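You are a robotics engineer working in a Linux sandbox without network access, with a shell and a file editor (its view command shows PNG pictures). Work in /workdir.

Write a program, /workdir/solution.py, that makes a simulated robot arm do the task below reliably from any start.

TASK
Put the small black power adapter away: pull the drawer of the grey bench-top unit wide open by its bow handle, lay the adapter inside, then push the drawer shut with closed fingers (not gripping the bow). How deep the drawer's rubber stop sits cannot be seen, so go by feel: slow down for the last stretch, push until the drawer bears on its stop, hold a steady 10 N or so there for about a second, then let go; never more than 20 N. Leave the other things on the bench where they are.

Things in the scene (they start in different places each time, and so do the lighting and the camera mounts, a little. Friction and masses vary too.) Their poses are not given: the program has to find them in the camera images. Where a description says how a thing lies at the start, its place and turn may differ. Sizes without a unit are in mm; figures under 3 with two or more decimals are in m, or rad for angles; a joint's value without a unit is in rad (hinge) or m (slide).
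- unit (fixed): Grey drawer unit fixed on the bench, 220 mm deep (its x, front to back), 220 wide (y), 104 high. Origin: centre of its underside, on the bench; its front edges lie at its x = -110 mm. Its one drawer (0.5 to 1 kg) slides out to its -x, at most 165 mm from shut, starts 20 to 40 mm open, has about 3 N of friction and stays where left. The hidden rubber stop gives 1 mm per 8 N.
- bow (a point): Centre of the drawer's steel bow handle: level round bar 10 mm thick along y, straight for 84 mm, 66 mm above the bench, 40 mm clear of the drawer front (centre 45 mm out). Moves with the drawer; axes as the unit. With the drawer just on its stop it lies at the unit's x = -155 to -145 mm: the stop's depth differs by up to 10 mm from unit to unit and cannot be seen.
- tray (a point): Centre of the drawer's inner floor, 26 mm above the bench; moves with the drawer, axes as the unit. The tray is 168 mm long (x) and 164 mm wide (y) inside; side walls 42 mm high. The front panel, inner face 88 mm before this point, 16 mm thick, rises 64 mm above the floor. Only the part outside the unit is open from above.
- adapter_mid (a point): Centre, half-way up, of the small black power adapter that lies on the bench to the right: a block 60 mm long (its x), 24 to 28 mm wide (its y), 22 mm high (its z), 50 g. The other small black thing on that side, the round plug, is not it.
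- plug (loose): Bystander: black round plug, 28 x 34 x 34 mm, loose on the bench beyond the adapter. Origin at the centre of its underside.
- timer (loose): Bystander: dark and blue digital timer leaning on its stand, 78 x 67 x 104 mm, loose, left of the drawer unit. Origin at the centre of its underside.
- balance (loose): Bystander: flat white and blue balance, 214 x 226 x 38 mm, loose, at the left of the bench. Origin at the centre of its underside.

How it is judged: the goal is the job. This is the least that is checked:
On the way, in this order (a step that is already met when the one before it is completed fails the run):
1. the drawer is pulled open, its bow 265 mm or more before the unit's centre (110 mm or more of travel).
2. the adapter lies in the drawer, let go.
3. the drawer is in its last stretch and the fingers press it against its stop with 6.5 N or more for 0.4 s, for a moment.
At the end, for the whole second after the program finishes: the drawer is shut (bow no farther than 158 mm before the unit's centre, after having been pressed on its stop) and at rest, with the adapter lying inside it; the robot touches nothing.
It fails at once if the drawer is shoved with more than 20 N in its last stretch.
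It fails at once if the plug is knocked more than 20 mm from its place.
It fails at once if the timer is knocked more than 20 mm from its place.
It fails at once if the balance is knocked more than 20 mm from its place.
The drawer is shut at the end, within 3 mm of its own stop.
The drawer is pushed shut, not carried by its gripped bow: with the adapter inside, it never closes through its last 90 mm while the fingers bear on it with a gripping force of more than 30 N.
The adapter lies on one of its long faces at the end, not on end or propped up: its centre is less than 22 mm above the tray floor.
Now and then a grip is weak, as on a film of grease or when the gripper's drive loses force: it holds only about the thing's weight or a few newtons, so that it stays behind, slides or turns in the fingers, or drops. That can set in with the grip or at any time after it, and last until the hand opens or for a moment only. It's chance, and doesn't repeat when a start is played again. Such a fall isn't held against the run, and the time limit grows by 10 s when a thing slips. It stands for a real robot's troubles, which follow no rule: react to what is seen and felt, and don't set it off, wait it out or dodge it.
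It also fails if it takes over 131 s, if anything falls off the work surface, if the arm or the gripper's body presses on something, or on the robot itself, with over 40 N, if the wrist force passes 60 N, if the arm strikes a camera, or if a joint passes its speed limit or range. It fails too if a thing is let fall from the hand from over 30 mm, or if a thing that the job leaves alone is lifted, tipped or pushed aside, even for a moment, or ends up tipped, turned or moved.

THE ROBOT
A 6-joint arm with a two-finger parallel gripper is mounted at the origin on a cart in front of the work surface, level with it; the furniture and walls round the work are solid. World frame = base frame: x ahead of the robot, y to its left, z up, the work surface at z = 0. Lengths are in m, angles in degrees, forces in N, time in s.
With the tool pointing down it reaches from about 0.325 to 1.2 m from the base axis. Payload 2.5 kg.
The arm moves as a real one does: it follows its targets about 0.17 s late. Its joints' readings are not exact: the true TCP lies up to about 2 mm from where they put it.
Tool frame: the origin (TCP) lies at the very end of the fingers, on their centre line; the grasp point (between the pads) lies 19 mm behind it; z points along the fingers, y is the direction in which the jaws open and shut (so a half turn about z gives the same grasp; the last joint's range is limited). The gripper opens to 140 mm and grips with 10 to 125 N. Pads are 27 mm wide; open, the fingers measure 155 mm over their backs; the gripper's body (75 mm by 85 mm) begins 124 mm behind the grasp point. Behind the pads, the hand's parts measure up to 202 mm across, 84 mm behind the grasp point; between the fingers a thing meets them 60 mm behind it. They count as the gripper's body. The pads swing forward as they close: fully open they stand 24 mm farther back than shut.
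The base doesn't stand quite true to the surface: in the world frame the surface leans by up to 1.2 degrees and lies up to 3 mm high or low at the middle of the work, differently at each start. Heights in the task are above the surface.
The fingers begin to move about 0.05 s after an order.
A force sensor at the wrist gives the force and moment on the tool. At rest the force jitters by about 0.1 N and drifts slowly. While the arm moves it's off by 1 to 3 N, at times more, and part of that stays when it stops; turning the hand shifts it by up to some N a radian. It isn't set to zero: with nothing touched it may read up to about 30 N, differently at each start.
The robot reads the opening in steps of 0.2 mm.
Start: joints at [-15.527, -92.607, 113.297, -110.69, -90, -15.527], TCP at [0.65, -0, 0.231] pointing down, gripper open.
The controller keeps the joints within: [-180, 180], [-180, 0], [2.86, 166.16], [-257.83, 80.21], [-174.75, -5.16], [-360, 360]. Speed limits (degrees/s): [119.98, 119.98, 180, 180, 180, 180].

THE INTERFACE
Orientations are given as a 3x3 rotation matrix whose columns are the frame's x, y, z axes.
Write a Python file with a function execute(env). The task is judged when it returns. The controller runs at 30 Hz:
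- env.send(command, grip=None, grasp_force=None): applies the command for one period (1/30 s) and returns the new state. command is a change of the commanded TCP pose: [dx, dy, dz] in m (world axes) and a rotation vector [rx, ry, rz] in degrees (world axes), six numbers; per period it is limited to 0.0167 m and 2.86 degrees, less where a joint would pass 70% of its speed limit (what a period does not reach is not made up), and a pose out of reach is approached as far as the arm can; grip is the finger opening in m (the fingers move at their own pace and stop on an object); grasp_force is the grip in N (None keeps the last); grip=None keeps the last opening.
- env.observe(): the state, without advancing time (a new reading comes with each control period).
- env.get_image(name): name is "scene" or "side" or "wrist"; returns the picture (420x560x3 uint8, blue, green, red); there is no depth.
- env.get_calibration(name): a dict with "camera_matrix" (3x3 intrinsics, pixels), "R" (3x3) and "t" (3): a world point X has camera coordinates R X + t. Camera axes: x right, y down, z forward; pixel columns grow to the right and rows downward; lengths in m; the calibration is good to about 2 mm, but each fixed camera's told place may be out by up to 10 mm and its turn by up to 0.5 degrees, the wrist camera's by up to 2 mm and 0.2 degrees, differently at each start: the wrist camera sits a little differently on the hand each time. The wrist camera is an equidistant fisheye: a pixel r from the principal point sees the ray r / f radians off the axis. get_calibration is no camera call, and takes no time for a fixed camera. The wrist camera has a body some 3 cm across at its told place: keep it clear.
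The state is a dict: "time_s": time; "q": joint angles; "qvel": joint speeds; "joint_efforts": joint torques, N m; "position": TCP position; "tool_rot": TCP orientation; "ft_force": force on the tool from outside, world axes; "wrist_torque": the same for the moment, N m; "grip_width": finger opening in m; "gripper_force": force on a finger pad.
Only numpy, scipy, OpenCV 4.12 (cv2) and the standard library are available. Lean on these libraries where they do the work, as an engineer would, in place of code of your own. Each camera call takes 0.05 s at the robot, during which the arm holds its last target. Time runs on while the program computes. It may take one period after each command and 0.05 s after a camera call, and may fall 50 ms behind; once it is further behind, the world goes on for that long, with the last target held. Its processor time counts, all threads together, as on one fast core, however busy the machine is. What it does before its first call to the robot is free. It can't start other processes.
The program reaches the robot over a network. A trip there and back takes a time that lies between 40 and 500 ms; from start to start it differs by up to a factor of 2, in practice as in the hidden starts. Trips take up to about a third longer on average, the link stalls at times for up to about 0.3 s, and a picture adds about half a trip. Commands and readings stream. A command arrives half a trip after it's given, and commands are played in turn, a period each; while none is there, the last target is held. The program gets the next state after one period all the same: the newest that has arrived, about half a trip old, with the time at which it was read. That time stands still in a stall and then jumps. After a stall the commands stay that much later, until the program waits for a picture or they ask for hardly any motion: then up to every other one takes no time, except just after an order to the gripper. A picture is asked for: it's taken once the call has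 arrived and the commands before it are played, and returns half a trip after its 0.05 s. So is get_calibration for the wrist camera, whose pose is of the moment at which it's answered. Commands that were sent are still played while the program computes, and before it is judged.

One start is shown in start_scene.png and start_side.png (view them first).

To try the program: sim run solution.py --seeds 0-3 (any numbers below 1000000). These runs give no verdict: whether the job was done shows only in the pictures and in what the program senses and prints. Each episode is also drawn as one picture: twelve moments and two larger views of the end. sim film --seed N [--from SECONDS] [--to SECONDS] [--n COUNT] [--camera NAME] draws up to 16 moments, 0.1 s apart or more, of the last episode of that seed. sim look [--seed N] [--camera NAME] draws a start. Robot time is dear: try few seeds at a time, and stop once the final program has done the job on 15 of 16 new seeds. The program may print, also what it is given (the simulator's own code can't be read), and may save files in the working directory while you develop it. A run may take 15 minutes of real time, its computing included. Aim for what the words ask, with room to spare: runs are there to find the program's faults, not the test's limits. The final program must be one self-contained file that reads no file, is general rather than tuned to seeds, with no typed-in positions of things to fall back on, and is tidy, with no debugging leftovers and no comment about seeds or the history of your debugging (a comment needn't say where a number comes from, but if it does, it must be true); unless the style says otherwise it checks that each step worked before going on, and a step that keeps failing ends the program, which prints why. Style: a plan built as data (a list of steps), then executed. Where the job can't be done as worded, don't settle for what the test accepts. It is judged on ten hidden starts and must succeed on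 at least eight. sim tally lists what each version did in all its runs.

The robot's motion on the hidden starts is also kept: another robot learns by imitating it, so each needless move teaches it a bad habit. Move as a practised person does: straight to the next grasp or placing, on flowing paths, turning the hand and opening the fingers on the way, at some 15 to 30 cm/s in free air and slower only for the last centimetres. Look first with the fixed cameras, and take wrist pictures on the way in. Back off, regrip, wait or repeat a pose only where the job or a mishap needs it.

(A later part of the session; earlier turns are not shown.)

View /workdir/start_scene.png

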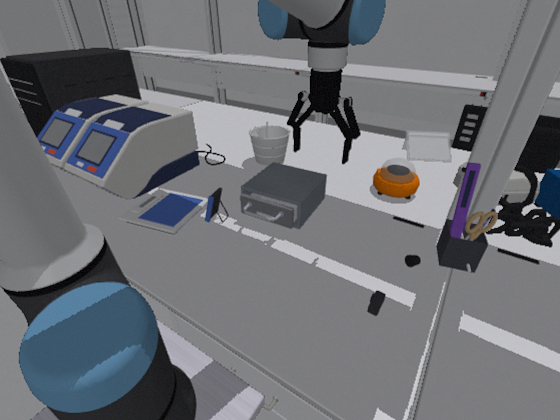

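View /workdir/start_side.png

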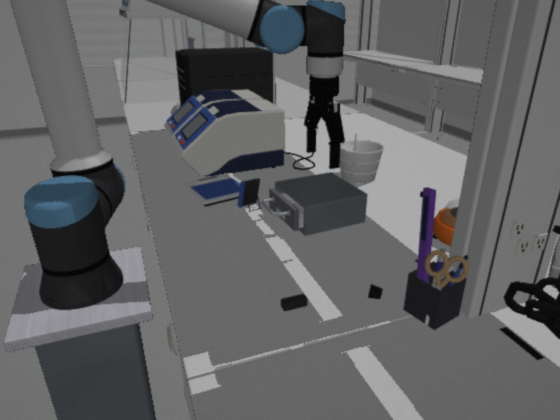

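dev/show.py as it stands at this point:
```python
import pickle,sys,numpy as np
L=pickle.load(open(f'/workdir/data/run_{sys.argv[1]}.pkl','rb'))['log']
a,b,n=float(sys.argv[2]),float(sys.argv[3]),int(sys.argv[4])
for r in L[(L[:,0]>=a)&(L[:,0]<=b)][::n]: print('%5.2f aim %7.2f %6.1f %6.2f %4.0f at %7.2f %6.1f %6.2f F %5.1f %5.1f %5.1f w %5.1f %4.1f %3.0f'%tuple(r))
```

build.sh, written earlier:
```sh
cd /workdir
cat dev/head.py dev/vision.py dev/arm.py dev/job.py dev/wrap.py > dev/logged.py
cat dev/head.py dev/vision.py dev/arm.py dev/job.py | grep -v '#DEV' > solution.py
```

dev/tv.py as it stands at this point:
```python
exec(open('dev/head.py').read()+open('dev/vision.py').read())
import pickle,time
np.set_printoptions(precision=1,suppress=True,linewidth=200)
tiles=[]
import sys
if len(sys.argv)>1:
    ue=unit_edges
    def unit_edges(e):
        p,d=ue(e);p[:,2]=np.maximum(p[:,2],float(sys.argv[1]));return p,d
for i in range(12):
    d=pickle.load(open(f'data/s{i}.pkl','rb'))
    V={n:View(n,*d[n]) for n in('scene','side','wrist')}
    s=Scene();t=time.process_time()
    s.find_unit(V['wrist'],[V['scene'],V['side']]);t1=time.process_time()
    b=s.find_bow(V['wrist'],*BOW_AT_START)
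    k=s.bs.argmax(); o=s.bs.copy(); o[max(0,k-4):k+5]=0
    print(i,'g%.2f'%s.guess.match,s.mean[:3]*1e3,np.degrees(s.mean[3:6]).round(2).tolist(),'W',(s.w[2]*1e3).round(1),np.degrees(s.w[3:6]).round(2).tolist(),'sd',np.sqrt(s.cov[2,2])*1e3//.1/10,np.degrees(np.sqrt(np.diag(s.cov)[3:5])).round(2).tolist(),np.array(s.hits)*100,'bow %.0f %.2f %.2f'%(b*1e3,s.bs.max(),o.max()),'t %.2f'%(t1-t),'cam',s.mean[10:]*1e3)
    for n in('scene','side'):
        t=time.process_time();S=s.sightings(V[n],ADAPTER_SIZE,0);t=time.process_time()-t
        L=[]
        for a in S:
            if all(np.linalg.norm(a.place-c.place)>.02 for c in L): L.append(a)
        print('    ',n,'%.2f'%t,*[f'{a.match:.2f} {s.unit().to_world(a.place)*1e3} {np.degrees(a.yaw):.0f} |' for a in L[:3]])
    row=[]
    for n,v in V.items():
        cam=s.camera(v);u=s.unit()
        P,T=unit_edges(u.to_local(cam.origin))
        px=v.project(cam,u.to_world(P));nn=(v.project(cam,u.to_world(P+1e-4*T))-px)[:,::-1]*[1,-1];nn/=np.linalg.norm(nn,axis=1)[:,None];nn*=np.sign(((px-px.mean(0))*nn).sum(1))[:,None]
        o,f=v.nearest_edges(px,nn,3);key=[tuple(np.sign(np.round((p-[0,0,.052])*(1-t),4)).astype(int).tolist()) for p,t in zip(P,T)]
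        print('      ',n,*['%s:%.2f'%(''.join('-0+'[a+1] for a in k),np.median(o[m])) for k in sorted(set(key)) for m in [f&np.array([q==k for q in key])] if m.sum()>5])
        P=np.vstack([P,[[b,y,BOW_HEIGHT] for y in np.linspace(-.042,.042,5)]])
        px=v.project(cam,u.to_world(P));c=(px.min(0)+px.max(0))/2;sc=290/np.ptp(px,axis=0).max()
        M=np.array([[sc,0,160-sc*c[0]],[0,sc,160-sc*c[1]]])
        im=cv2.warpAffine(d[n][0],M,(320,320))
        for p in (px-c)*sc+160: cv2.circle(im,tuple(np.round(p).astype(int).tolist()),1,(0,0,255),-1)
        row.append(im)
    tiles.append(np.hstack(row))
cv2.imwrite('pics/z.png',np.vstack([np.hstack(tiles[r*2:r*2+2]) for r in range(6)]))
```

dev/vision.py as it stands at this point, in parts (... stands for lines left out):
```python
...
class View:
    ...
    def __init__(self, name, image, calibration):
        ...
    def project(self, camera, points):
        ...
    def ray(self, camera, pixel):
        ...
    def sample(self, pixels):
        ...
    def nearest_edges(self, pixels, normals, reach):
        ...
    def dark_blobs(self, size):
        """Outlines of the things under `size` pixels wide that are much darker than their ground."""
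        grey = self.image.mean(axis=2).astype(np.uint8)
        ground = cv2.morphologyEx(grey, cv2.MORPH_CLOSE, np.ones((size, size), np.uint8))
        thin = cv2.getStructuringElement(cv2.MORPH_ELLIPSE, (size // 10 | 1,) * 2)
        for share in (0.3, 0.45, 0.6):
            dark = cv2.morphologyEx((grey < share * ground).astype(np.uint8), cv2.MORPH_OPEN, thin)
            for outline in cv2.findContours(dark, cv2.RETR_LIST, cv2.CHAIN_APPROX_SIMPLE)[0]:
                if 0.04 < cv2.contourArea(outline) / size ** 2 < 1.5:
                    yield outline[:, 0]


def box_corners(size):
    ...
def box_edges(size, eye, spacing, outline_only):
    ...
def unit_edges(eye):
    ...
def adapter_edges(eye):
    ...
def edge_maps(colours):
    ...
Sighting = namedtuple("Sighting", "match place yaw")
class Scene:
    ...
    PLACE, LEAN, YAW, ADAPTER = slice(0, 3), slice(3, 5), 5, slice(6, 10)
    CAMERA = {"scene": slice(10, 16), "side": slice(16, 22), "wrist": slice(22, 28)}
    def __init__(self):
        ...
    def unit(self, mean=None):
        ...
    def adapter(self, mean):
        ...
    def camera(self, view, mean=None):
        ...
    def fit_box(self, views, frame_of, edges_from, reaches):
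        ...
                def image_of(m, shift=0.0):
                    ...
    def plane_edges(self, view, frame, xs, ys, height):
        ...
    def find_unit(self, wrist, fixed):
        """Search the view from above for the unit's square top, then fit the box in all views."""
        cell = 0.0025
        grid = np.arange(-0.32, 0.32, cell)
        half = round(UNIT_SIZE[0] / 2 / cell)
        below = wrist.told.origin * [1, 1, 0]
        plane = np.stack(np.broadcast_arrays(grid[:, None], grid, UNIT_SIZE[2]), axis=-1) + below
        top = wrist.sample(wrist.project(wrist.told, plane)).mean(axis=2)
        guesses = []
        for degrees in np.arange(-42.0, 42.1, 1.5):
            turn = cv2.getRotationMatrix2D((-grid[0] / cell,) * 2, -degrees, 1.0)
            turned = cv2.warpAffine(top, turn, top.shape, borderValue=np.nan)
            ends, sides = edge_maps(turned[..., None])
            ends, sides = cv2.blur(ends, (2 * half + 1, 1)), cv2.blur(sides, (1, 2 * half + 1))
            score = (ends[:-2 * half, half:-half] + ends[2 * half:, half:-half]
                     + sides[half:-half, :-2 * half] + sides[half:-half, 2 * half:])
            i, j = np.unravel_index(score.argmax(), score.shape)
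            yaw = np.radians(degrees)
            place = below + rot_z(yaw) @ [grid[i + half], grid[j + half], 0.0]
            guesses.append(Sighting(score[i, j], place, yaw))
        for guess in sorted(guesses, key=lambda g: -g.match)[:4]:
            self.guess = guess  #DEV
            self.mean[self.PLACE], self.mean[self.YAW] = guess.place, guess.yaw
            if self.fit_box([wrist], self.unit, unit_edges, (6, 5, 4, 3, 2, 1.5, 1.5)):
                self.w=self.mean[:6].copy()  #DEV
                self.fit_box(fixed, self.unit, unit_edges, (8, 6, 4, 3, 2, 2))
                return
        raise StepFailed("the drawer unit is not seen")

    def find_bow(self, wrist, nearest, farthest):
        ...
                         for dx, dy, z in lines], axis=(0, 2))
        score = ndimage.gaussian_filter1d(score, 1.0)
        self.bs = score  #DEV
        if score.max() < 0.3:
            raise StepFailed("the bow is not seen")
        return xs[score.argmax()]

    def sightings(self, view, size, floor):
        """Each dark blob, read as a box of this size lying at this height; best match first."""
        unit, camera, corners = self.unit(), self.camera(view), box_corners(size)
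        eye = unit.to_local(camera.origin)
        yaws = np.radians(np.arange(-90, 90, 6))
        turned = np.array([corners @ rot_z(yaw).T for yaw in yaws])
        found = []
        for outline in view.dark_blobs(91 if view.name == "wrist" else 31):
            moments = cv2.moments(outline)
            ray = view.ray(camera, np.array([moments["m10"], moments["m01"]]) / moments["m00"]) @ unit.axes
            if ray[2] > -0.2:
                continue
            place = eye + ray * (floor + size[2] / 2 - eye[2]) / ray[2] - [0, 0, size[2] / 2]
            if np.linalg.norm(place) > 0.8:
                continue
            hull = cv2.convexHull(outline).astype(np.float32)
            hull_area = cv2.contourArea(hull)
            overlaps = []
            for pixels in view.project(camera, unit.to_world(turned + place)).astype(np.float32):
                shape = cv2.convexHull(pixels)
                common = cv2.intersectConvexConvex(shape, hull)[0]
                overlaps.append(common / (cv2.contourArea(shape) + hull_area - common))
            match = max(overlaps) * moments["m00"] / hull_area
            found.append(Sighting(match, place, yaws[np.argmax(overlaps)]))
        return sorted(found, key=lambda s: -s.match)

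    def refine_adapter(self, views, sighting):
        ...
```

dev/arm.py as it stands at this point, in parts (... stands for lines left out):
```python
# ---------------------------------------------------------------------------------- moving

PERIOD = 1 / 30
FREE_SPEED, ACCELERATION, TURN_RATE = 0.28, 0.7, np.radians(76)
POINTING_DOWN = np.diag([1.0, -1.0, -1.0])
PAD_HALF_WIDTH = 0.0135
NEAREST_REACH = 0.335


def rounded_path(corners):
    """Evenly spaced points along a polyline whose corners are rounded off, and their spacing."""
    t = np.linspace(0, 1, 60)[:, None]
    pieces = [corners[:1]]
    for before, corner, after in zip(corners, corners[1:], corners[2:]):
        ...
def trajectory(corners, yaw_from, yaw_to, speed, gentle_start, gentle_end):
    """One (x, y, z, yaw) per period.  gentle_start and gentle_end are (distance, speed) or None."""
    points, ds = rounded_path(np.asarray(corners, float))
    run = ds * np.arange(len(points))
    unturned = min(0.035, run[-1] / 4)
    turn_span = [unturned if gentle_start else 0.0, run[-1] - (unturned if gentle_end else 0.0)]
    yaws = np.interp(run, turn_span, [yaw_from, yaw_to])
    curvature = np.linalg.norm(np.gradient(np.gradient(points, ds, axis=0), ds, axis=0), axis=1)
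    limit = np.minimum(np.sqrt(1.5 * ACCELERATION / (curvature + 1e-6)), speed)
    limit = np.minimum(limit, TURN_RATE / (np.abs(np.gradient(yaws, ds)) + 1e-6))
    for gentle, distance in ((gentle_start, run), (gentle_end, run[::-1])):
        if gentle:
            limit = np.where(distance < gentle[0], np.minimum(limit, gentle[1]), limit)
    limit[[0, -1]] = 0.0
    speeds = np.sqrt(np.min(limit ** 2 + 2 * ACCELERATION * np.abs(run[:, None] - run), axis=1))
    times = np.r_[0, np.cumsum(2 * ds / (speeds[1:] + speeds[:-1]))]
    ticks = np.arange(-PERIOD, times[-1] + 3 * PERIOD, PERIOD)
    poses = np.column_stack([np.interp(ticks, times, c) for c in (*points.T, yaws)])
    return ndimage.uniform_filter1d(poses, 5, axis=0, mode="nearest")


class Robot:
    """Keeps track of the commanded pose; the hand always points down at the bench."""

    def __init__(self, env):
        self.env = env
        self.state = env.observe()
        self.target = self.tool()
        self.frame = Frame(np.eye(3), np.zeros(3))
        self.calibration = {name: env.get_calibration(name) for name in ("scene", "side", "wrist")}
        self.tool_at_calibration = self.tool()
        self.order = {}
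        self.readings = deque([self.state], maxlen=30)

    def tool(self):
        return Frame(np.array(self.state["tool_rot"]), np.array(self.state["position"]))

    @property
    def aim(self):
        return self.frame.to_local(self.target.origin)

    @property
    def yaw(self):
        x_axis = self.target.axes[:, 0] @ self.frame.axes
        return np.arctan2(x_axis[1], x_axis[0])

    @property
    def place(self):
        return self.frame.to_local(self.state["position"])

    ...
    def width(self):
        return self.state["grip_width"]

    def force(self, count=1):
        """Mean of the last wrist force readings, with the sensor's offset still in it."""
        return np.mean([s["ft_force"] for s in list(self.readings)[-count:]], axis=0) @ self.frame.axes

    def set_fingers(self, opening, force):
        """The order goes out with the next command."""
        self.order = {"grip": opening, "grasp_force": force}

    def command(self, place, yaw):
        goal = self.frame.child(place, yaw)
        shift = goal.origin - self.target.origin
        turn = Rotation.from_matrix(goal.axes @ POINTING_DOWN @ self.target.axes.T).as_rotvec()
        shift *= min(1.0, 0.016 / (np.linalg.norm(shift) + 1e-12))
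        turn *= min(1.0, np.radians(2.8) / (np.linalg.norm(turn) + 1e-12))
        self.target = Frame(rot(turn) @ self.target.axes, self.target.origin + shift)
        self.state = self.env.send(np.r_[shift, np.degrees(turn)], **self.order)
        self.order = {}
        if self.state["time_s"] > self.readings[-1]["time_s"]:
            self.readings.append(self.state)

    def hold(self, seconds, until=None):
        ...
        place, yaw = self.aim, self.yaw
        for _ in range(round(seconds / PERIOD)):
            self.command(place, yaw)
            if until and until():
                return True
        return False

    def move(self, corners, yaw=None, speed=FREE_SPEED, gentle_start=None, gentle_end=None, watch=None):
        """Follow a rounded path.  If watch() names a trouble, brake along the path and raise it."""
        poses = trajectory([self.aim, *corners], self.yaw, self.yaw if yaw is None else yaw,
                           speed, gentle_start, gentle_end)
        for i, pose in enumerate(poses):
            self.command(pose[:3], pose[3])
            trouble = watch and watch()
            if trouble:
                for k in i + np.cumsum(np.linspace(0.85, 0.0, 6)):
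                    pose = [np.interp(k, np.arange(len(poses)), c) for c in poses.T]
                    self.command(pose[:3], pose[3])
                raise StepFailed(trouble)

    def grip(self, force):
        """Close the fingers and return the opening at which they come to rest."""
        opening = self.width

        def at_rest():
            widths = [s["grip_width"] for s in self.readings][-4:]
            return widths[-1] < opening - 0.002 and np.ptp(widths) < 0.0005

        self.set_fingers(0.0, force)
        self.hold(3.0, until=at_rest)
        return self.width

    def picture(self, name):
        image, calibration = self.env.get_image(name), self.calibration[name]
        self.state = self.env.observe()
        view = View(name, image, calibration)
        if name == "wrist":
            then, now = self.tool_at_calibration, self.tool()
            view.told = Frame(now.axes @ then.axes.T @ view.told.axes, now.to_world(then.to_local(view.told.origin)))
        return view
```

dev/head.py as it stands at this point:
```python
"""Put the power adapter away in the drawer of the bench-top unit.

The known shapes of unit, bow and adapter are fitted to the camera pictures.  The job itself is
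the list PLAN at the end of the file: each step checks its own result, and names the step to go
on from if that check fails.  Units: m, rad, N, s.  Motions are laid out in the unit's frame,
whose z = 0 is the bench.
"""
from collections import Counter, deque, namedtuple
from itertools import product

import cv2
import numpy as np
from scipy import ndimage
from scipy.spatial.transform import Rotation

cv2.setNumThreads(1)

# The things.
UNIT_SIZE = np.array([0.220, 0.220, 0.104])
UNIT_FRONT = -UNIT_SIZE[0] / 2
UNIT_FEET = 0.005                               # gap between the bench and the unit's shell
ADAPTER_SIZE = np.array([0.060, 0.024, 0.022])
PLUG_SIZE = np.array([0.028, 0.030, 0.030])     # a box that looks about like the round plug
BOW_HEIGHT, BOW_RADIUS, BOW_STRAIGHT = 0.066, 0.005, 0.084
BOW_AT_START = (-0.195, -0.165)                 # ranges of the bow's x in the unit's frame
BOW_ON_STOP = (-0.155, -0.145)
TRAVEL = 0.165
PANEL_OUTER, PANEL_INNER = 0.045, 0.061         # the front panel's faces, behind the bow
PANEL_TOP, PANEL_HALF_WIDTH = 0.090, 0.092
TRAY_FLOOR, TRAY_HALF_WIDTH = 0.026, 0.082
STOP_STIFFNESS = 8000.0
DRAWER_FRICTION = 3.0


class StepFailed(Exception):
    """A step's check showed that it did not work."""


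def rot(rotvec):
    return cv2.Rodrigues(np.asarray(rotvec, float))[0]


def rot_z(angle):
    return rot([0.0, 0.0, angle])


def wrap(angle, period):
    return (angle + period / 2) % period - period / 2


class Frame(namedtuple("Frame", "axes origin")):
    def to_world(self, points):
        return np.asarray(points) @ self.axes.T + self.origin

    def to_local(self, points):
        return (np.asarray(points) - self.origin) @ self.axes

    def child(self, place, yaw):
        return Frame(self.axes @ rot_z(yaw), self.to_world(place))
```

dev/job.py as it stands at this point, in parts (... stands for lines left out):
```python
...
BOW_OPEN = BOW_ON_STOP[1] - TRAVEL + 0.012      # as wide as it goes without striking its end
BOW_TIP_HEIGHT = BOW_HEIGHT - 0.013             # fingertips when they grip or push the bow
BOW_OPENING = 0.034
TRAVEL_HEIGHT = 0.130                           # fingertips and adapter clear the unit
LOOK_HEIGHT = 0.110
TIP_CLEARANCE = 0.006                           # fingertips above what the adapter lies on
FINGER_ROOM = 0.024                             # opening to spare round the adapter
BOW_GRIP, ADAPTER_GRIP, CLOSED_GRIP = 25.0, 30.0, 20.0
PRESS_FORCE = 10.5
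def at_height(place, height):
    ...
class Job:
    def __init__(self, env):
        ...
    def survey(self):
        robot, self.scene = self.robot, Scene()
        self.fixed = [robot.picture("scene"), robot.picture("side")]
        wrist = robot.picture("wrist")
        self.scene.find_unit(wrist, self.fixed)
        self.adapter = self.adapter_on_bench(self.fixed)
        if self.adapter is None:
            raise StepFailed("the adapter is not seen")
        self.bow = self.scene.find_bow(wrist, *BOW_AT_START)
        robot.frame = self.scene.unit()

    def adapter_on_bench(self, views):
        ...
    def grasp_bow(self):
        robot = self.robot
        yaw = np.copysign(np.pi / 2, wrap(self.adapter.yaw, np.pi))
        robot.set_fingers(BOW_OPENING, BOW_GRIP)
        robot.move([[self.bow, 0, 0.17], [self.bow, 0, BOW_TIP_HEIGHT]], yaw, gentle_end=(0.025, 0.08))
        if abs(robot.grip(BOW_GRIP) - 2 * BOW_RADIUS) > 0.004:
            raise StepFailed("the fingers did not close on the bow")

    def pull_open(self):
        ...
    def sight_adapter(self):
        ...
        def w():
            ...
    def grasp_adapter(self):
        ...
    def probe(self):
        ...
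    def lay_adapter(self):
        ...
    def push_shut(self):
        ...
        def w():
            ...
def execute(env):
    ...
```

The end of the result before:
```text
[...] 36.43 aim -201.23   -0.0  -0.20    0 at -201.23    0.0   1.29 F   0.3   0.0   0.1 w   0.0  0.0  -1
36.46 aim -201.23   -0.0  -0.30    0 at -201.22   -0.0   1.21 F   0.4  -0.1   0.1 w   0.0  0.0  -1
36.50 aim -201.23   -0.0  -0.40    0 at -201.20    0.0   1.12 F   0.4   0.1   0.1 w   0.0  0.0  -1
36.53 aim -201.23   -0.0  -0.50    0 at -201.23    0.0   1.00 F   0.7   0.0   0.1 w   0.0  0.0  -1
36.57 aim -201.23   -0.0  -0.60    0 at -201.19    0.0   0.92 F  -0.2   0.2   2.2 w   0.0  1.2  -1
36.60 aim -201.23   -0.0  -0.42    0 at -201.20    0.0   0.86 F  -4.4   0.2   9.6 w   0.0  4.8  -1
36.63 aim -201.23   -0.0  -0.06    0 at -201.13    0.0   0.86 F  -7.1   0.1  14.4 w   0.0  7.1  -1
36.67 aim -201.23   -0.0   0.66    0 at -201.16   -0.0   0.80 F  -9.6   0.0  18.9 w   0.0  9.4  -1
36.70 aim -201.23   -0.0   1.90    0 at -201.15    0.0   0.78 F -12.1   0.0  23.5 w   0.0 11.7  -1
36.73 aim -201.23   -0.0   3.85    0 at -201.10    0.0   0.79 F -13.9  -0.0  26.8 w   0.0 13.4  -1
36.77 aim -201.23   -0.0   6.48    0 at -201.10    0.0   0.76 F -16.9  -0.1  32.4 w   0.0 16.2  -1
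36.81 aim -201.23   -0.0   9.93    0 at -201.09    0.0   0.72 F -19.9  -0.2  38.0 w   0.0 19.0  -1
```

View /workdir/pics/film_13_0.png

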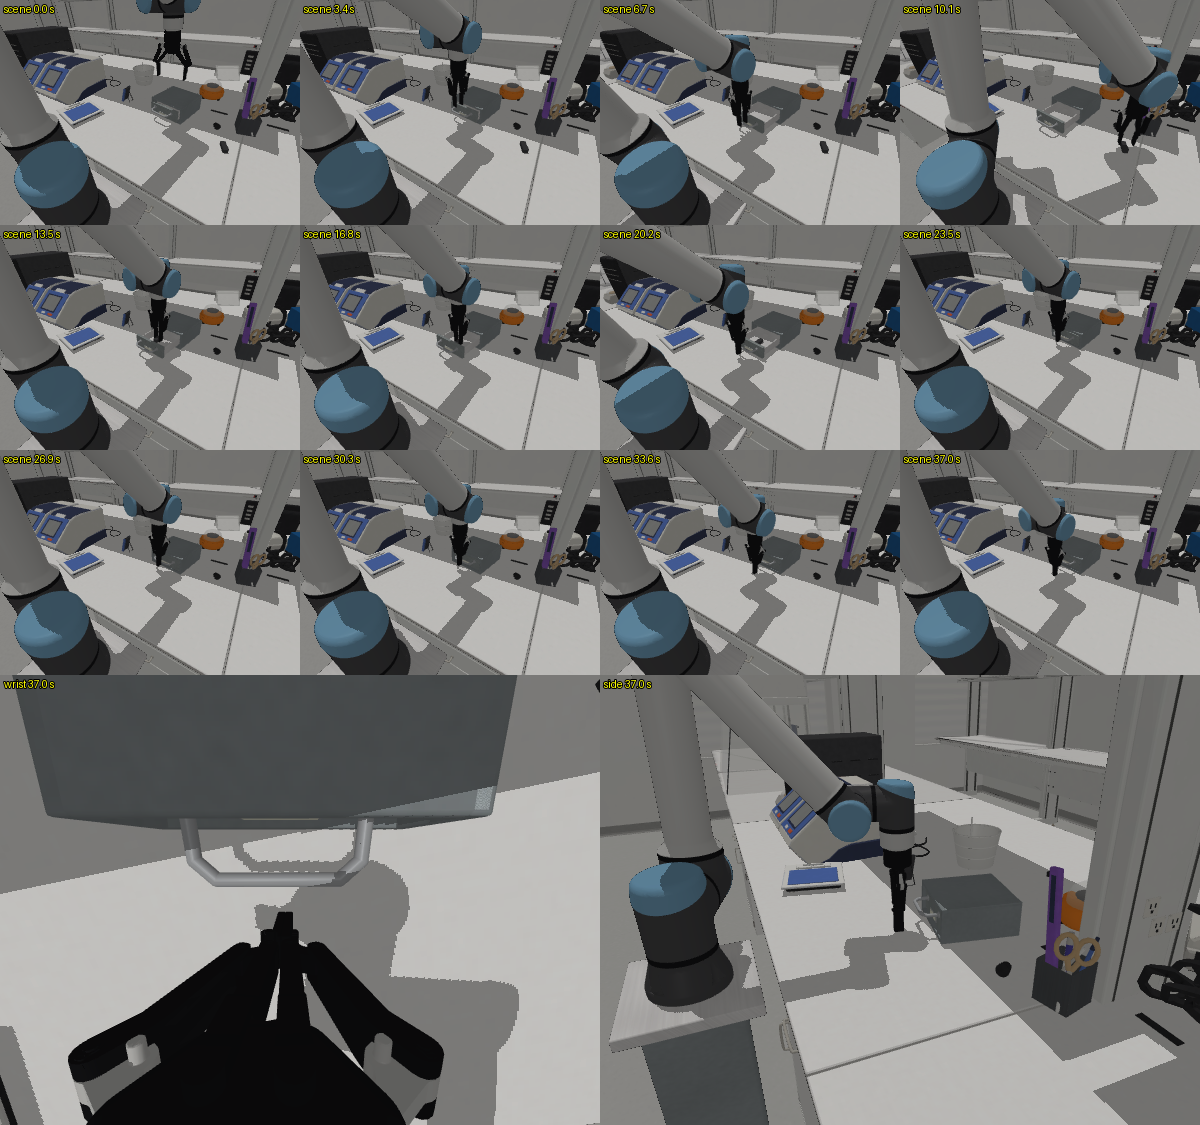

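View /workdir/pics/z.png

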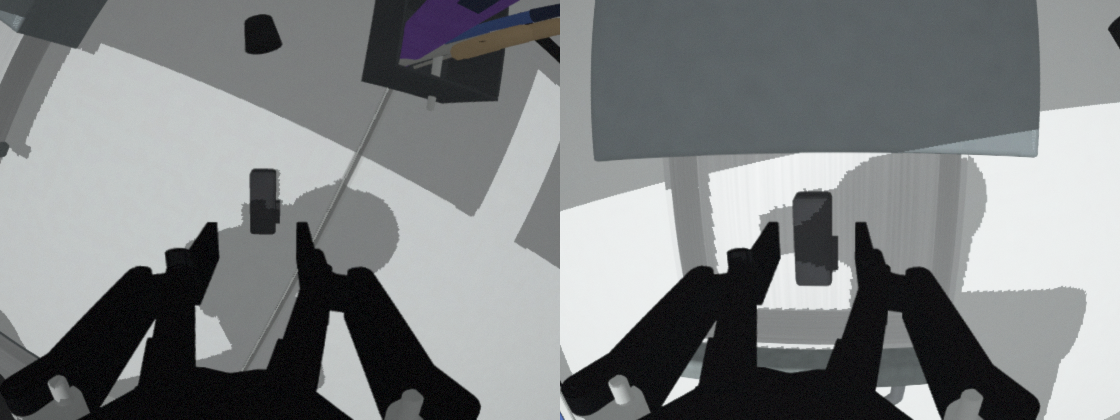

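```bash
cd /workdir; python3 dev/show.py 46188 20.5 20.75 1; python3 - <<'E'
exec(open('dev/head.py').read()+open('dev/vision.py').read())
import pickle
d=pickle.load(open('data/s0.pkl','rb'));V={n:View(n,*d[n]) for n in('scene','side','wrist')}
def tri(**k):
    A=0;b=0
    for n,p in k.items():
        r=V[n].ray(V[n].told,p);r/=np.linalg.norm(r);M=np.eye(3)-np.outer(r,r);A=A+M;b=b+M@V[n].told.origin
    return np.linalg.solve(A,b).round(3)
print('purple top',tri(scene=(472,147),side=(440,182)),'scissors',tri(scene=(478,203),side=(448,256)),tri(scene=(492,200),side=(472,260)))
v=V['wrist']
for p,z in(((508,154),0),((500,99),0),((548,163),0),((500,78),0)):
    r=v.ray(v.told,p);print(v.told.origin+r*(z-v.told.origin[2])/r[2])
v=V['side']
for p in((417,303),(447,324),(472,308)):
    r=v.ray(v.told,p);print(v.told.origin+r*(-v.told.origin[2])/r[2])
E
```

```text
20.53 aim -261.50   -0.0  53.00    0 at -317.02   -0.0  53.02 F  -0.0  -0.2   0.1 w   0.0  0.0  -1
20.57 aim -256.50   -0.0  53.00    0 at -315.45    0.0  53.00 F  -0.0   0.0  -0.1 w   0.0  0.0  -1
20.60 aim -251.50   -0.0  53.00    0 at -313.69    0.0  52.93 F  -0.8   0.2  -1.2 w   0.0  0.1  -1
20.63 aim -246.50   -0.0  53.00    0 at -311.53    0.0  52.87 F  -4.7  -0.8   2.2 w   0.0  2.4  -1
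20.67 aim -241.50   -0.0  53.00    0 at -308.79    0.0  52.88 F  -4.7  -0.4   2.0 w   0.0  2.3  -1
20.69 aim -236.50   -0.0  53.00    0 at -306.45    0.0  52.87 F  -4.0  -0.2   1.7 w   0.0  2.2  -1
20.74 aim -231.50   -0.0  53.00    0 at -301.02    0.0  52.90 F  -5.4  -1.0   0.9 w   0.0  2.1  -1
purple top [ 0.716 -0.367  0.288] scissors [ 0.714 -0.418  0.147] [ 0.75  -0.448  0.144]
[ 6.94084066e-01 -3.62420937e-01 -5.55111512e-17]
[ 7.75487400e-01 -3.41672364e-01  5.55111512e-17]
[ 0.68465868 -0.4537907   0.        ]
[ 0.80724725 -0.34158885  0.        ]
[ 0.68918049 -0.36668868  0.        ]
[ 0.69983915 -0.45414662  0.        ]
[ 0.78720433 -0.43195563  0.        ]
```

```bash
cd /workdir; python3 - <<'E'
s=open('dev/vision.py').read()
s=s.replace("(0.3, 0.45, 0.6)","(0.25, 0.35, 0.45, 0.55, 0.7)")
s=s.replace('''    def sightings(''','''    def find_post(self, fixed):
        """Where the tall purple tool in the pen holder stands (x, y), or None if it is not seen."""
        unit, normals, levels = self.unit(), [], []
        for view in fixed:
            hsv = cv2.cvtColor(view.image.astype(np.uint8), cv2.COLOR_BGR2HSV)
            rows, columns = np.nonzero(ndimage.binary_opening(cv2.inRange(hsv, (125, 100, 25), (150, 255, 255))))
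            if len(rows) < 50:
                return None
            camera = self.camera(view)
            ray = view.ray(camera, [np.median(columns), np.median(rows)]) @ unit.axes
            normals.append([ray[1], -ray[0]])
            levels.append(unit.to_local(camera.origin)[:2] @ normals[-1])
        return np.linalg.solve(normals, levels)

    def sightings(''',1)
s=s.replace("                self.w=self.mean[:6].copy()  #DEV\n","")
open('dev/vision.py','w').write(s)
s=open('dev/arm.py').read()
s=s.replace('''gentle_end=None, watch=None):
        """Follow a rounded path.  If watch() names a trouble, brake along the path and raise it."""
''','''gentle_end=None,
             fingers=None, watch=None):
        """Follow a rounded path, setting the fingers once they are well clear of where they were.

        If watch() names a trouble, brake along the path and raise it.
        """
''')
s=s.replace('''        for i, pose in enumerate(poses):
''','''        for i, pose in enumerate(poses):
            if fingers and (np.linalg.norm(pose[:3] - poses[0, :3]) > 0.06 or i == len(poses) - 1):
                self.set_fingers(*fingers)
                fingers = None
''')
s=s.replace('''    def set_fingers(self, opening, force):
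        """The order goes out with the next command."""
        self.order = {"grip": opening, "grasp_force": force}
''','''    def holds(self, width):
        """Whether the pads bear on something about this wide."""
        pad_force = max(s["gripper_force"] for s in list(self.readings)[-4:])
        return abs(self.width - width) < 0.007 and pad_force > 0.05

    def set_fingers(self, opening):
        """The order goes out with the next command."""
        self.order = {"grip": opening, "grasp_force": GRIP_FORCE}
''')
s=s.replace("if fingers and (","if fingers is not None and (").replace("set_fingers(*fingers)","set_fingers(fingers)")
s=s.replace('''    def grip(self, force):
        """Close the fingers and return the opening at which they come to rest."""''','''    def grip(self):
        """Close the fingers and wait until they come to rest."""''').replace("set_fingers(0.0, force)","set_fingers(0.0)").replace("until=at_rest)\n        return self.width\n","until=at_rest)\n")
s=s.replace("PAD_HALF_WIDTH = 0.0135\n","PAD_HALF_WIDTH = 0.0135\nGRIP_FORCE = 16.0\n")
a=s.index("        self.target = self.tool()");b=s.index("    @property")
s=s[:a]+'''        self.target = Frame(np.array(self.state["tool_rot"]), np.array(self.state["position"]))
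        self.target_at_calibration = self.target
        self.calibration = {name: env.get_calibration(name) for name in ("scene", "side", "wrist")}
        self.frame = Frame(np.eye(3), np.zeros(3))      # the frame of all places, yaws and forces
        self.order = {}
        self.readings = deque([self.state], maxlen=30)

'''+s[b:]
s=s.replace('''    def aim(self):
''','''    def aim(self):
        """The commanded TCP."""
''').replace('''    def place(self):
''','''    def place(self):
        """The TCP as last reported."""
''')
a=s.index("    def picture")
s=s[:a]+'''    def picture(self, name):
        """Take a picture; for the wrist camera the arm must have reached its target."""
        view = View(name, self.env.get_image(name), self.calibration[name])
        self.state = self.env.observe()
        self.readings.append(self.state)
        if name == "wrist":
            then, now, told = self.target_at_calibration, self.target, view.told
            view.told = Frame(now.axes @ then.axes.T @ told.axes, now.to_world(then.to_local(told.origin)))
        return view


'''
open('dev/arm.py','w').write(s)
s=open('dev/head.py').read()
s=s.replace("TRAY_FLOOR, TRAY_HALF_WIDTH = 0.026, 0.082","TRAY_FLOOR, TRAY_RIM, TRAY_HALF_WIDTH = 0.026, 0.068, 0.082")
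open('dev/head.py','w').write(s)
E
cat > dev/job.py <<'E'
# --------------------------------------------------------------------------------- the job

BOW_WIDE_OPEN = BOW_ON_STOP[1] - TRAVEL + 0.012     # short of the end of the drawer's travel
BOW_OPEN_ENOUGH = -0.275
BOW_TIP_HEIGHT = BOW_HEIGHT - 0.013     # fingertips when they grip or push the bow
BOW_OPENING = 0.034
PUSH_OFFSET = BOW_RADIUS + PAD_HALF_WIDTH
PUSH_RUN_UP = 0.009
TRAVEL_HEIGHT = 0.130                   # fingertips and a held adapter clear the unit
LOOK_HEIGHT = 0.110
TIP_CLEARANCE = 0.006                   # fingertips above what the adapter lies on
ADAPTER_WIDTH = 0.026
FINGER_ROOM = 0.022                     # opening to spare round the adapter
CAMERA_CLEARANCE = 0.08
PRESS_RISE = 7.5                        # on top of the drawer's friction, about 10 N in all
PRESS_LEAD = 0.0019                     # how far the stop and the arm together give under that
FINGER_PROFILE = [(0.0, 0.008), (0.035, 0.014), (0.06, 0.028), (0.08, 0.034), (0.095, 0.04)]  # height, thickness

Grasp = namedtuple("Grasp", "place yaw width opening")


def at_height(place, height):
    return np.array([place[0], place[1], height])


def hand_outline(grasp):
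    """Points on the backs of the open fingers."""
    points = [(edge * PAD_HALF_WIDTH, side * (grasp.opening / 2 + thickness), height)
              for edge, side, (height, thickness) in product((-1, 0, 1), (-1, 1), FINGER_PROFILE)]
    return np.array(points) @ rot_z(grasp.yaw).T + grasp.place


class Job:
    def __init__(self, env):
        self.robot = Robot(env)
        self.scene = None
        self.bow = None             # the bow's x
        self.adapter = None         # its latest Sighting
        self.fixed_views = []       # fixed cameras' pictures that show it where it now lies
        self.post = None
        self.camera_mount = None    # the wrist camera's place in the tool frame
        self.grasp = None
        self.free_force = None      # the force reading with nothing touched

    # Finding the adapter and choosing how to take it.

    def adapter_on_bench(self):
        """The blob that looks most like the adapter to both fixed cameras, or None."""
        first, second = (self.scene.sightings(view, ADAPTER_SIZE, 0.0) for view in self.fixed_views)
        pairs = [Sighting((a.match + b.match) / 2, (a.place + b.place) / 2, a.yaw + wrap(b.yaw - a.yaw, np.pi) / 2)
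                 for a, b in product(first[:40], second[:40]) if np.linalg.norm(a.place - b.place) < 0.035]
        pairs = [p for p in pairs if p.match > 0.66 and p.place[1] < UNIT_SIZE[1] / 2]
        return max(pairs, key=lambda p: p.match, default=None)

    def over_tray(self, points, margin=0.0):
        x, y = np.atleast_2d(points).T[:2]
        return bool(np.all((x > self.bow + PANEL_INNER - margin) & (np.abs(y) < TRAY_HALF_WIDTH + margin)))

    def adapter_below(self, wrist):
        """The adapter on the bench or in the tray in a wrist picture, or None."""
        seen = [s for floor in (0.0, TRAY_FLOOR) for s in self.scene.sightings(wrist, ADAPTER_SIZE, floor)
                if s.match > 0.68 and self.over_tray(s.place) == (floor == TRAY_FLOOR)
                and np.linalg.norm((s.place - self.robot.aim)[:2]) < 0.2]
        print('   below', [(round(s.match, 2), s.place) for s in seen[:1]])  #DEV
        return max(seen, key=lambda s: s.match, default=None)

    def lies_in_tray(self, sighting):
        return self.over_tray(box_corners(ADAPTER_SIZE) @ rot_z(sighting.yaw).T + sighting.place, margin=0.004)

    def clearance(self, grasp):
        """The least room between the hand and the unit or drawer, or the camera and the post."""
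        front, half, rim = self.bow + PANEL_OUTER, UNIT_SIZE / 2, PANEL_HALF_WIDTH
        boxes = np.array([[(-half[0], -half[1], 0), (half[0], half[1], UNIT_SIZE[2])],
                          [(front, -rim, 0), (self.bow + PANEL_INNER, rim, PANEL_TOP)],
                          [(front, -rim, 0), (0, -TRAY_HALF_WIDTH, TRAY_RIM)],
                          [(front, TRAY_HALF_WIDTH, 0), (0, rim, TRAY_RIM)],
                          [(self.bow - BOW_RADIUS, -0.062, 0), (front, 0.062, BOW_HEIGHT + BOW_RADIUS)]])
        points = np.vstack([hand_outline(grasp._replace(opening=grasp.opening - inset))
                            for inset in (0.0, 0.016, 0.032)])[:, None]
        room = np.linalg.norm(points - np.clip(points, boxes[:, 0], boxes[:, 1]), axis=2).min()
        if self.post is not None:
            camera = grasp.place + rot_z(grasp.yaw) @ POINTING_DOWN @ self.camera_mount
            room = min(room, np.linalg.norm(camera[:2] - self.post) - CAMERA_CLEARANCE)
        return room

    def choose_grasp(self, hand_yaw):
        """Across the adapter's middle with the least turn, unless the hand has no room there."""
        adapter, options = self.adapter, []
        ways = [(0.0, ADAPTER_WIDTH, 0.0), (np.pi / 2, ADAPTER_SIZE[0], 0.0),
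                (0.0, ADAPTER_WIDTH, 0.015), (0.0, ADAPTER_WIDTH, -0.015),
                (0.4, ADAPTER_WIDTH, 0.0), (-0.4, ADAPTER_WIDTH, 0.0)]
        for turn, width, shift in ways:
            place = adapter.place + rot_z(adapter.yaw) @ [shift, 0.0, TIP_CLEARANCE]
            least = wrap(adapter.yaw + turn - hand_yaw, np.pi)
            for yaw in hand_yaw + np.array([least, least - np.copysign(np.pi, least)]):
                if abs(yaw) < 1.5 * np.pi:
                    options.append(Grasp(place, yaw, width, width + FINGER_ROOM))
        for grasp in options:
            if self.clearance(grasp) > 0.003:
                return grasp
        raise StepFailed("the hand has no room to grasp the adapter")

    def look_down(self):
        self.robot.hold(0.2)
        return self.robot.picture("wrist")

    def aim_at_adapter(self, wrist, sighting):
        self.adapter = self.scene.refine_adapter([wrist, *self.fixed_views], sighting) or sighting
        self.fixed_views = []
        self.robot.frame = self.scene.unit()
        self.grasp = self.choose_grasp(self.robot.yaw)
        print('   aim', self.adapter.place, np.round(self.scene.hits, 2), self.robot.frame.to_world(self.adapter.place), round(np.degrees(self.grasp.yaw)), self.grasp.width)  #DEV

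    def tray_spot(self):
        """The middle of the open part of the tray's floor."""
        return np.array([(self.bow + PANEL_INNER + UNIT_FRONT) / 2, 0.0, TRAY_FLOOR])

    def square_yaw(self):
        """The nearest yaw at which the jaws open across the drawer."""
        return np.pi * np.round(self.robot.yaw / np.pi)

    # The steps.

    def survey(self):
        robot, self.scene = self.robot, Scene()
        self.fixed_views = [robot.picture("scene"), robot.picture("side")]
        wrist = robot.picture("wrist")
        self.scene.find_unit(wrist, self.fixed_views)
        robot.frame = self.scene.unit()
        self.bow = self.scene.find_bow(wrist, *BOW_AT_START)
        self.post = self.scene.find_post(self.fixed_views)
        self.camera_mount = robot.target.to_local(wrist.told.origin)
        self.adapter = self.adapter_on_bench()
        if self.adapter is None:
            raise StepFailed("the adapter is not seen")
        self.grasp = self.choose_grasp(robot.yaw)
        print('   unit', self.scene.mean[:6], 'bow %.3f %.2f' % (self.bow, self.scene.bs.max()), 'ad %.2f' % self.adapter.match, self.adapter.place)  #DEV

    def grasp_bow(self):
        robot = self.robot
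        yaw = np.copysign(np.pi / 2, self.grasp.yaw)
        above = min(0.17, robot.aim[2])
        robot.set_fingers(BOW_OPENING)
        robot.move([[self.bow, 0, above], [self.bow, 0, BOW_TIP_HEIGHT]], yaw, gentle_end=(0.025, 0.08))
        robot.grip()
        if not robot.holds(2 * BOW_RADIUS):
            raise StepFailed("the fingers did not close on the bow")

    def pull_open(self):
        robot, goal = self.robot, BOW_WIDE_OPEN
        while goal < BOW_OPEN_ENOUGH - 0.004 and not robot.can_reach([goal - PUSH_OFFSET - PUSH_RUN_UP, 0, 0]):
            goal += 0.001

        def bow_is_free():
            if not robot.holds(2 * BOW_RADIUS):
                return "the bow slipped from the fingers"
            self.bow = robot.place[0]

        robot.move([[goal, 0, BOW_TIP_HEIGHT]], speed=0.15, watch=bow_is_free)
        robot.hold(0.1)
        robot.set_fingers(BOW_OPENING)
        robot.hold(2.0, until=bow_is_free)
        print('   bow', round(self.bow, 4), round(goal, 4))  #DEV
        if self.bow > min(goal + 0.005, BOW_OPEN_ENOUGH):
            raise StepFailed("the drawer did not come all the way out")

    def sight_adapter(self):
        robot = self.robot
        robot.move([at_height(robot.aim, TRAVEL_HEIGHT), at_height(self.adapter.place, LOOK_HEIGHT)],
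                   self.grasp.yaw, gentle_start=(0.01, 0.1), fingers=self.grasp.opening)
        wrist = self.look_down()
        sighting = self.adapter_below(wrist)
        if sighting is None or np.linalg.norm(sighting.place - self.adapter.place) > 0.04:
            raise StepFailed("the adapter is not under the hand")
        self.aim_at_adapter(wrist, sighting)

    def grasp_adapter(self):
        robot, grasp = self.robot, self.grasp
        lined_up = np.linalg.norm((grasp.place - robot.aim)[:2]) < 0.02 and abs(grasp.yaw - robot.yaw) < 0.3
        above = at_height(grasp.place, robot.aim[2] - (0.04 if lined_up else 0.0))
        robot.set_fingers(grasp.opening)
        if not lined_up:
            robot.move([above - [0, 0, 0.005]], grasp.yaw)
        robot.move([above, grasp.place] if lined_up else [grasp.place], grasp.yaw, gentle_end=(0.02, 0.06))
        robot.grip()
        print('   width', robot.width)  #DEV
        if not robot.holds(grasp.width):
            raise StepFailed("the fingers did not close on the adapter")

    def lay_adapter(self):
        robot, grasp = self.robot, self.grasp
        spot = self.tray_spot() + [0, 0, TIP_CLEARANCE]

        def adapter_is_lost():
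            if not robot.holds(grasp.width):
                return "the adapter slipped from the fingers"
            self.adapter = self.adapter._replace(place=robot.place)

        robot.move([at_height(robot.aim, TRAVEL_HEIGHT), at_height(spot, TRAVEL_HEIGHT), spot], self.square_yaw(),
                   gentle_start=(0.01, 0.1), gentle_end=(0.015, 0.04), watch=adapter_is_lost)
        robot.hold(0.13)
        robot.set_fingers(grasp.opening)
        robot.hold(0.23)
        sighting = self.adapter_below(robot.picture("wrist"))
        if sighting is None or not self.lies_in_tray(sighting):
            raise StepFailed("the adapter is not seen lying in the tray")

    def push_in(self):
        """Push the bow with closed fingers up to just before the nearest place the stop can be."""
        robot = self.robot
        self.free_force = robot.force()
        start = [self.bow - PUSH_OFFSET - PUSH_RUN_UP, 0, BOW_TIP_HEIGHT]
        robot.move([at_height(robot.aim, TRAVEL_HEIGHT), at_height(start, TRAVEL_HEIGHT - 0.01), start],
                   self.square_yaw(), gentle_end=(0.02, 0.08), fingers=0.0)

        def drawer_jams():
            if self.free_force[0] - robot.force(3)[0] > 14.0:
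                return "the drawer jams"

        robot.move([[BOW_ON_STOP[0] - 0.003 - PUSH_OFFSET, 0, BOW_TIP_HEIGHT]], speed=0.15,
                   gentle_start=(PUSH_RUN_UP + 0.005, 0.04), gentle_end=(0.012, 0.03), watch=drawer_jams)

    def press_on_stop(self):
        """Feel for the stop and lean on it.

        The command never leads the reported TCP by more than the stop and the arm give at the
        wanted force, so the force stays bounded however late the readings come.
        """
        robot = self.robot
        line, yaw = robot.aim, robot.yaw
        sliding, steady, bearing = [DRAWER_FRICTION], 0.0, 0.0
        deadline = robot.state["time_s"] + 25.0
        while steady < 0.75:
            aim, force = robot.aim, robot.force(2) - self.free_force
            fresh = robot.fresh
            rise = -force[0] - min(np.median(sliding), 2 * DRAWER_FRICTION)
            if fresh and rise < 1.5:
                sliding.append(-force[0])
            if fresh:
                bearing = bearing + PERIOD if rise > PRESS_RISE / 3 else 0.0
                steady = steady + PERIOD if abs(rise - PRESS_RISE) < 1.5 else 0.0
                # Give way to friction across the push, so that the force stays along the drawer.
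                aim[1:] = np.clip(aim[1:] + 7e-5 * force[1:] * PERIOD, line[1:] - 0.003, line[1:] + 0.003)
            if bearing < 0.5:
                limit = robot.place[0] + PRESS_LEAD - max(rise, 0.0) / STOP_STIFFNESS
                aim[0] += np.clip(limit - aim[0], 0.0, 0.004 * PERIOD)
            elif fresh:
                aim[0] += (PRESS_RISE - rise) / STOP_STIFFNESS * PERIOD
            robot.command(aim, yaw)
            if robot.place[0] + PUSH_OFFSET > BOW_ON_STOP[1] + 0.012 or robot.state["time_s"] > deadline:
                raise StepFailed("the drawer does not come to bear on its stop")
        print('   stop %.4f' % (robot.place[0] + PUSH_OFFSET), force.round(1), 'slide %.1f' % np.median(sliding))  #DEV

    def let_go(self):
        robot = self.robot
        robot.move([robot.aim + [-0.025, 0, 0], robot.aim + [-0.035, 0, 0.06]])
        if not robot.hold(1.5, until=lambda: np.linalg.norm(robot.force(3) - self.free_force) < 5.0):
            raise StepFailed("the hand still touches something")

    # After a mishap.  Each returns the step to go on from.

    def open_and_rise(self, opening):
        robot = self.robot
        robot.set_fingers(opening)
        if robot.aim[2] < LOOK_HEIGHT - 0.005:
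            robot.hold(0.2)
            robot.move([at_height(robot.aim, TRAVEL_HEIGHT)])

    def survey_again(self):
        return "survey"

    def find_bow_again(self):
        self.open_and_rise(BOW_OPENING)
        self.bow = self.scene.find_bow(self.look_down(), BOW_ON_STOP[0] - TRAVEL, BOW_AT_START[1])
        print('   bow again', self.bow, self.scene.bs.max())  #DEV
        return "grasp the bow"

    def find_adapter_again(self):
        """Look where it was last felt or seen, then with the fixed cameras, then into the tray."""
        robot, self.fixed_views = self.robot, []
        self.open_and_rise(self.grasp.opening)
        next_step = self.look_for_adapter(self.adapter.place, robot.yaw)
        if next_step:
            return next_step
        self.fixed_views = [robot.picture("scene"), robot.picture("side")]
        sighting = self.adapter_on_bench()
        if sighting and not self.over_tray(sighting.place):
            self.adapter = sighting
            self.grasp = self.choose_grasp(robot.yaw)
            return "sight the adapter"
        self.fixed_views = []
        next_step = self.look_for_adapter(self.tray_spot() - [0.04, 0, 0], 0.0)
        if next_step:
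            return next_step
        raise StepFailed("the adapter is not seen lying flat on the bench or in the tray")

    def look_for_adapter(self, place, yaw):
        self.robot.move([at_height(place, TRAVEL_HEIGHT)], yaw)
        wrist = self.look_down()
        sighting = self.adapter_below(wrist)
        if sighting is None:
            return None
        if self.lies_in_tray(sighting):
            return "push the drawer in"
        self.aim_at_adapter(wrist, sighting)
        return "grasp the adapter"


Step = namedtuple("Step", "name action recovery")

PLAN = [
    Step("survey", Job.survey, Job.survey_again),
    Step("grasp the bow", Job.grasp_bow, Job.find_bow_again),
    Step("pull the drawer open", Job.pull_open, Job.find_bow_again),
    Step("sight the adapter", Job.sight_adapter, Job.find_adapter_again),
    Step("grasp the adapter", Job.grasp_adapter, Job.find_adapter_again),
    Step("lay the adapter in the tray", Job.lay_adapter, Job.find_adapter_again),
    Step("push the drawer in", Job.push_in, None),
    Step("press it on its stop", Job.press_on_stop, None),
    Step("let go", Job.let_go, None),
]
RETRIES = 3


def execute(env):
    job, failures, index = Job(env), Counter(), 0
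    while index < len(PLAN):
        step = PLAN[index]
        print('%.1f' % job.robot.state['time_s'], step.name); job.step = step.name  #DEV
        try:
            step.action(job)
            index += 1
            continue
        except StepFailed as trouble:
            print(f"Step '{step.name}' failed: {trouble}.")
        failures[step.name] += 1
        job.step = 'recover'  #DEV
        try:
            if step.recovery is None or failures[step.name] > RETRIES:
                raise StepFailed(f"'{step.name}' cannot be done")
            index = [s.name for s in PLAN].index(step.recovery(job))
        except StepFailed as trouble:
            print(f"Giving up: {trouble}.")
            return
    print("The adapter is in the drawer and the drawer is shut.")
E
python3 - <<'E'
s=open('dev/arm.py').read()
s=s.replace('''    def yaw(self):
        x_axis = self.target.axes[:, 0] @ self.frame.axes
        return np.arctan2(x_axis[1], x_axis[0])
''','''    def yaw(self):
        """The commanded yaw, counted on past a half turn."""
        x_axis = self.target.axes[:, 0] @ self.frame.axes
        return self.last_yaw + wrap(np.arctan2(x_axis[1], x_axis[0]) - self.last_yaw, 2 * np.pi)
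''')
s=s.replace('''        self.order = {}
        self.readings = deque([self.state], maxlen=30)
''','''        self.last_yaw = 0.0
        self.order = {}
        self.readings = deque([self.state], maxlen=30)
        self.fresh = True                               # False while the link stalls
''')
s=s.replace('''        self.order = {}
        if self.state["time_s"] > self.readings[-1]["time_s"]:
''','''        self.order, self.last_yaw = {}, yaw
        self.fresh = self.state["time_s"] > self.readings[-1]["time_s"]
        if self.fresh:
''')
s=s.replace('''    def holds(''','''    def can_reach(self, place):
        return np.linalg.norm(self.frame.to_world(place)[:2]) > NEAREST_REACH

    def holds(''')
open('dev/arm.py','w').write(s)
s=open('dev/job.py').read()
s=s.replace("            fresh = robot.fresh\n","").replace("if fresh","if robot.fresh")
open('dev/job.py','w').write(s)
E
sh dev/build.sh
cat > dev/ts.py <<'E'
exec(open('dev/logged.py').read())
import pickle
np.set_printoptions(precision=3,suppress=True)
class E:
    def __init__(s,d): s.d=d
    def observe(s): return s.d['state']
    def get_calibration(s,n): return s.d[n][1]
    def get_image(s,n): return s.d[n][0]
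for i in range(12):
    j=Job(E(pickle.load(open(f'data/s{i}.pkl','rb'))));j.survey();print(i,j.robot.frame.to_world([*j.post,0.2]),round(np.degrees(j.grasp.yaw)),j.clearance(j.grasp).round(3))
E
python3 dev/ts.py && sim run dev/logged.py --seeds 5,7,11
```

```text
   unit [ 0.74  -0.    -0.001  0.012  0.004 -0.191] bow -0.178 0.74 ad 0.84 [-0.127 -0.364  0.   ]
0 [ 0.727 -0.373  0.195] 36 0.038
   unit [ 0.764  0.038 -0.005 -0.003  0.014  0.182] bow -0.183 0.81 ad 0.79 [-0.253 -0.283  0.   ]
1 [ 0.732 -0.368  0.197] 21 0.062
   unit [ 0.744  0.125 -0.002  0.012 -0.004 -0.164] bow -0.174 0.49 ad 0.83 [-0.241 -0.392  0.   ]
2 [ 0.724 -0.374  0.192] 72 0.235
   unit [ 0.733  0.083 -0.001  0.007 -0.015  0.035] bow -0.189 0.69 ad 0.85 [-0.236 -0.429  0.   ]
3 [ 0.723 -0.369  0.196] 24 0.062
   unit [ 0.792 -0.    -0.003 -0.001  0.01  -0.164] bow -0.187 0.88 ad 0.86 [-0.302 -0.327  0.   ]
4 [ 0.734 -0.368  0.198] 54 0.185
   unit [ 0.727  0.074 -0.004  0.017  0.    -0.085] bow -0.176 0.76 ad 0.85 [-0.065 -0.427  0.   ]
5 [ 0.73  -0.373  0.189] -126 0.086
   unit [ 0.722  0.134 -0.     0.005  0.01  -0.048] bow -0.179 0.61 ad 0.88 [-0.243 -0.491  0.   ]
6 [ 0.73  -0.37   0.197] -54 0.168
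   unit [ 0.661  0.059 -0.     0.015 -0.007 -0.107] bow -0.188 0.78 ad 0.84 [-0.12  -0.406  0.   ]
7 [ 0.734 -0.365  0.194] 72 0.133
   unit [ 0.672  0.118 -0.003 -0.003  0.006  0.117] bow -0.169 0.47 ad 0.79 [-0.162 -0.35   0.   ]
8 [ 0.734 -0.369  0.198] -9 0.066
   unit [ 0.689 -0.061 -0.003 -0.003  0.007  0.112] bow -0.169 0.51 ad 0.84 [-0.32  -0.251  0.   ]
9 [ 0.732 -0.37   0.197] -21 0.176
   unit [ 0.74  -0.067 -0.005  0.005  0.014 -0.138] bow -0.179 0.79 ad 0.83 [-0.235 -0.161  0.   ]
10 [ 0.73  -0.369  0.193] 57 0.097
   unit [ 0.683 -0.049 -0.004 -0.013 -0.005 -0.188] bow -0.193 0.77 ad 0.81 [-0.019 -0.307  0.   ]
11 [ 0.726 -0.371  0.2  ] 84 0.047
seed 5: ran (25.79 s, 0.24 s of it while the program computed)
  peaks (forces smoothed over 0.04 s; joint_speed as a share of its limit): {'wrist_N': 14.51, 'joint_speed': 0.45}
  printed:
    0.0 survey
       unit [ 0.7275  0.0736 -0.0036  0.0167  0.0001 -0.0845] bow -0.176 0.76 ad 0.85 [-0.0649 -0.4266  0.    ]
    1.9 grasp the bow
    4.8 pull the drawer open
       bow -0.2957 -0.298
    6.5 sight the adapter
       below [(0.85, array([-0.0677, -0.4255,  0.    ]))]
       aim [-0.0656 -0.4261  0.0001] [0.9 1.  1. ] [ 0.6251 -0.3448 -0.0107] -128 0.026
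    9.9 grasp the adapter
       width 0.027022
    11.7 lay the adapter in the tray
       below [(0.84, array([-0.1728, -0.0017,  0.026 ]))]
    15.8 push the drawer in
    19.5 press it on its stop
       stop -0.1530 [-10.2  -0.8   4.9] slide 3.0
    23.2 let go
    The adapter is in the drawer and the drawer is shut.
    log 63743
seed 7: ran (24.87 s, 0.23 s of it while the program computed)
  peaks (forces smoothed over 0.04 s; joint_speed as a share of its limit): {'wrist_N': 15.75, 'joint_speed': 0.4}
  printed:
    0.0 survey
       unit [ 0.6612  0.0589 -0.0003  0.015  -0.0071 -0.1068] bow -0.188 0.78 ad 0.85 [-0.1194 -0.4058  0.    ]
    1.5 grasp the bow
    4.1 pull the drawer open
       bow -0.2965 -0.298
    5.7 sight the adapter
       below [(0.84, array([-0.1184, -0.4066,  0.    ]))]
       aim [-0.1184 -0.4064 -0.0001] [0.88 1.   1.  ] [ 0.5016 -0.3328 -0.0085] 73 0.026
    8.8 grasp the adapter
       width 0.027022
    10.6 lay the adapter in the tray
       below [(0.86, array([-0.1721, -0.0007,  0.026 ]))]
    14.5 push the drawer in
    18.2 press it on its stop
       stop -0.1502 [-10.1  -0.8   4.9] slide 3.0
    22.4 let go
    The adapter is in the drawer and the drawer is shut.
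    log 30804
seed 11: ran (22.82 s, 0.24 s of it while the program computed)
  peaks (forces smoothed over 0.04 s; joint_speed as a share of its limit): {'wrist_N': 21.58, 'joint_speed': 0.47}
  printed:
    0.0 survey
       unit [ 0.6825 -0.0491 -0.0041 -0.0136 -0.0049 -0.1875] bow -0.193 0.77 ad 0.82 [-0.0191 -0.3065  0.    ]
    1.2 grasp the bow
    3.7 pull the drawer open
       bow -0.2969 -0.298
    5.2 sight the adapter
       below [(0.84, array([-0.0182, -0.3056,  0.    ]))]
       aim [-0.0187 -0.3063 -0.0002] [0.87 1.   1.  ] [ 0.6082 -0.3461 -0.0015] 82 0.026
    8.1 grasp the adapter
       width 0.027022
    9.8 lay the adapter in the tray
       below [(0.85, array([-0.1711, -0.0017,  0.026 ]))]
    13.3 push the drawer in
    16.9 press it on its stop
       stop -0.1510 [-10.2  -1.2   4.9] slide 3.0
    20.4 let go
    The adapter is in the drawer and the drawer is shut.
    log 69479
seed 5 drawn, picture: /workdir/pics/film_16_5.png
seed 7 drawn, picture: /workdir/pics/film_16_7.png
seed 11 drawn, picture: /workdir/pics/film_16_11.png
3 run
```

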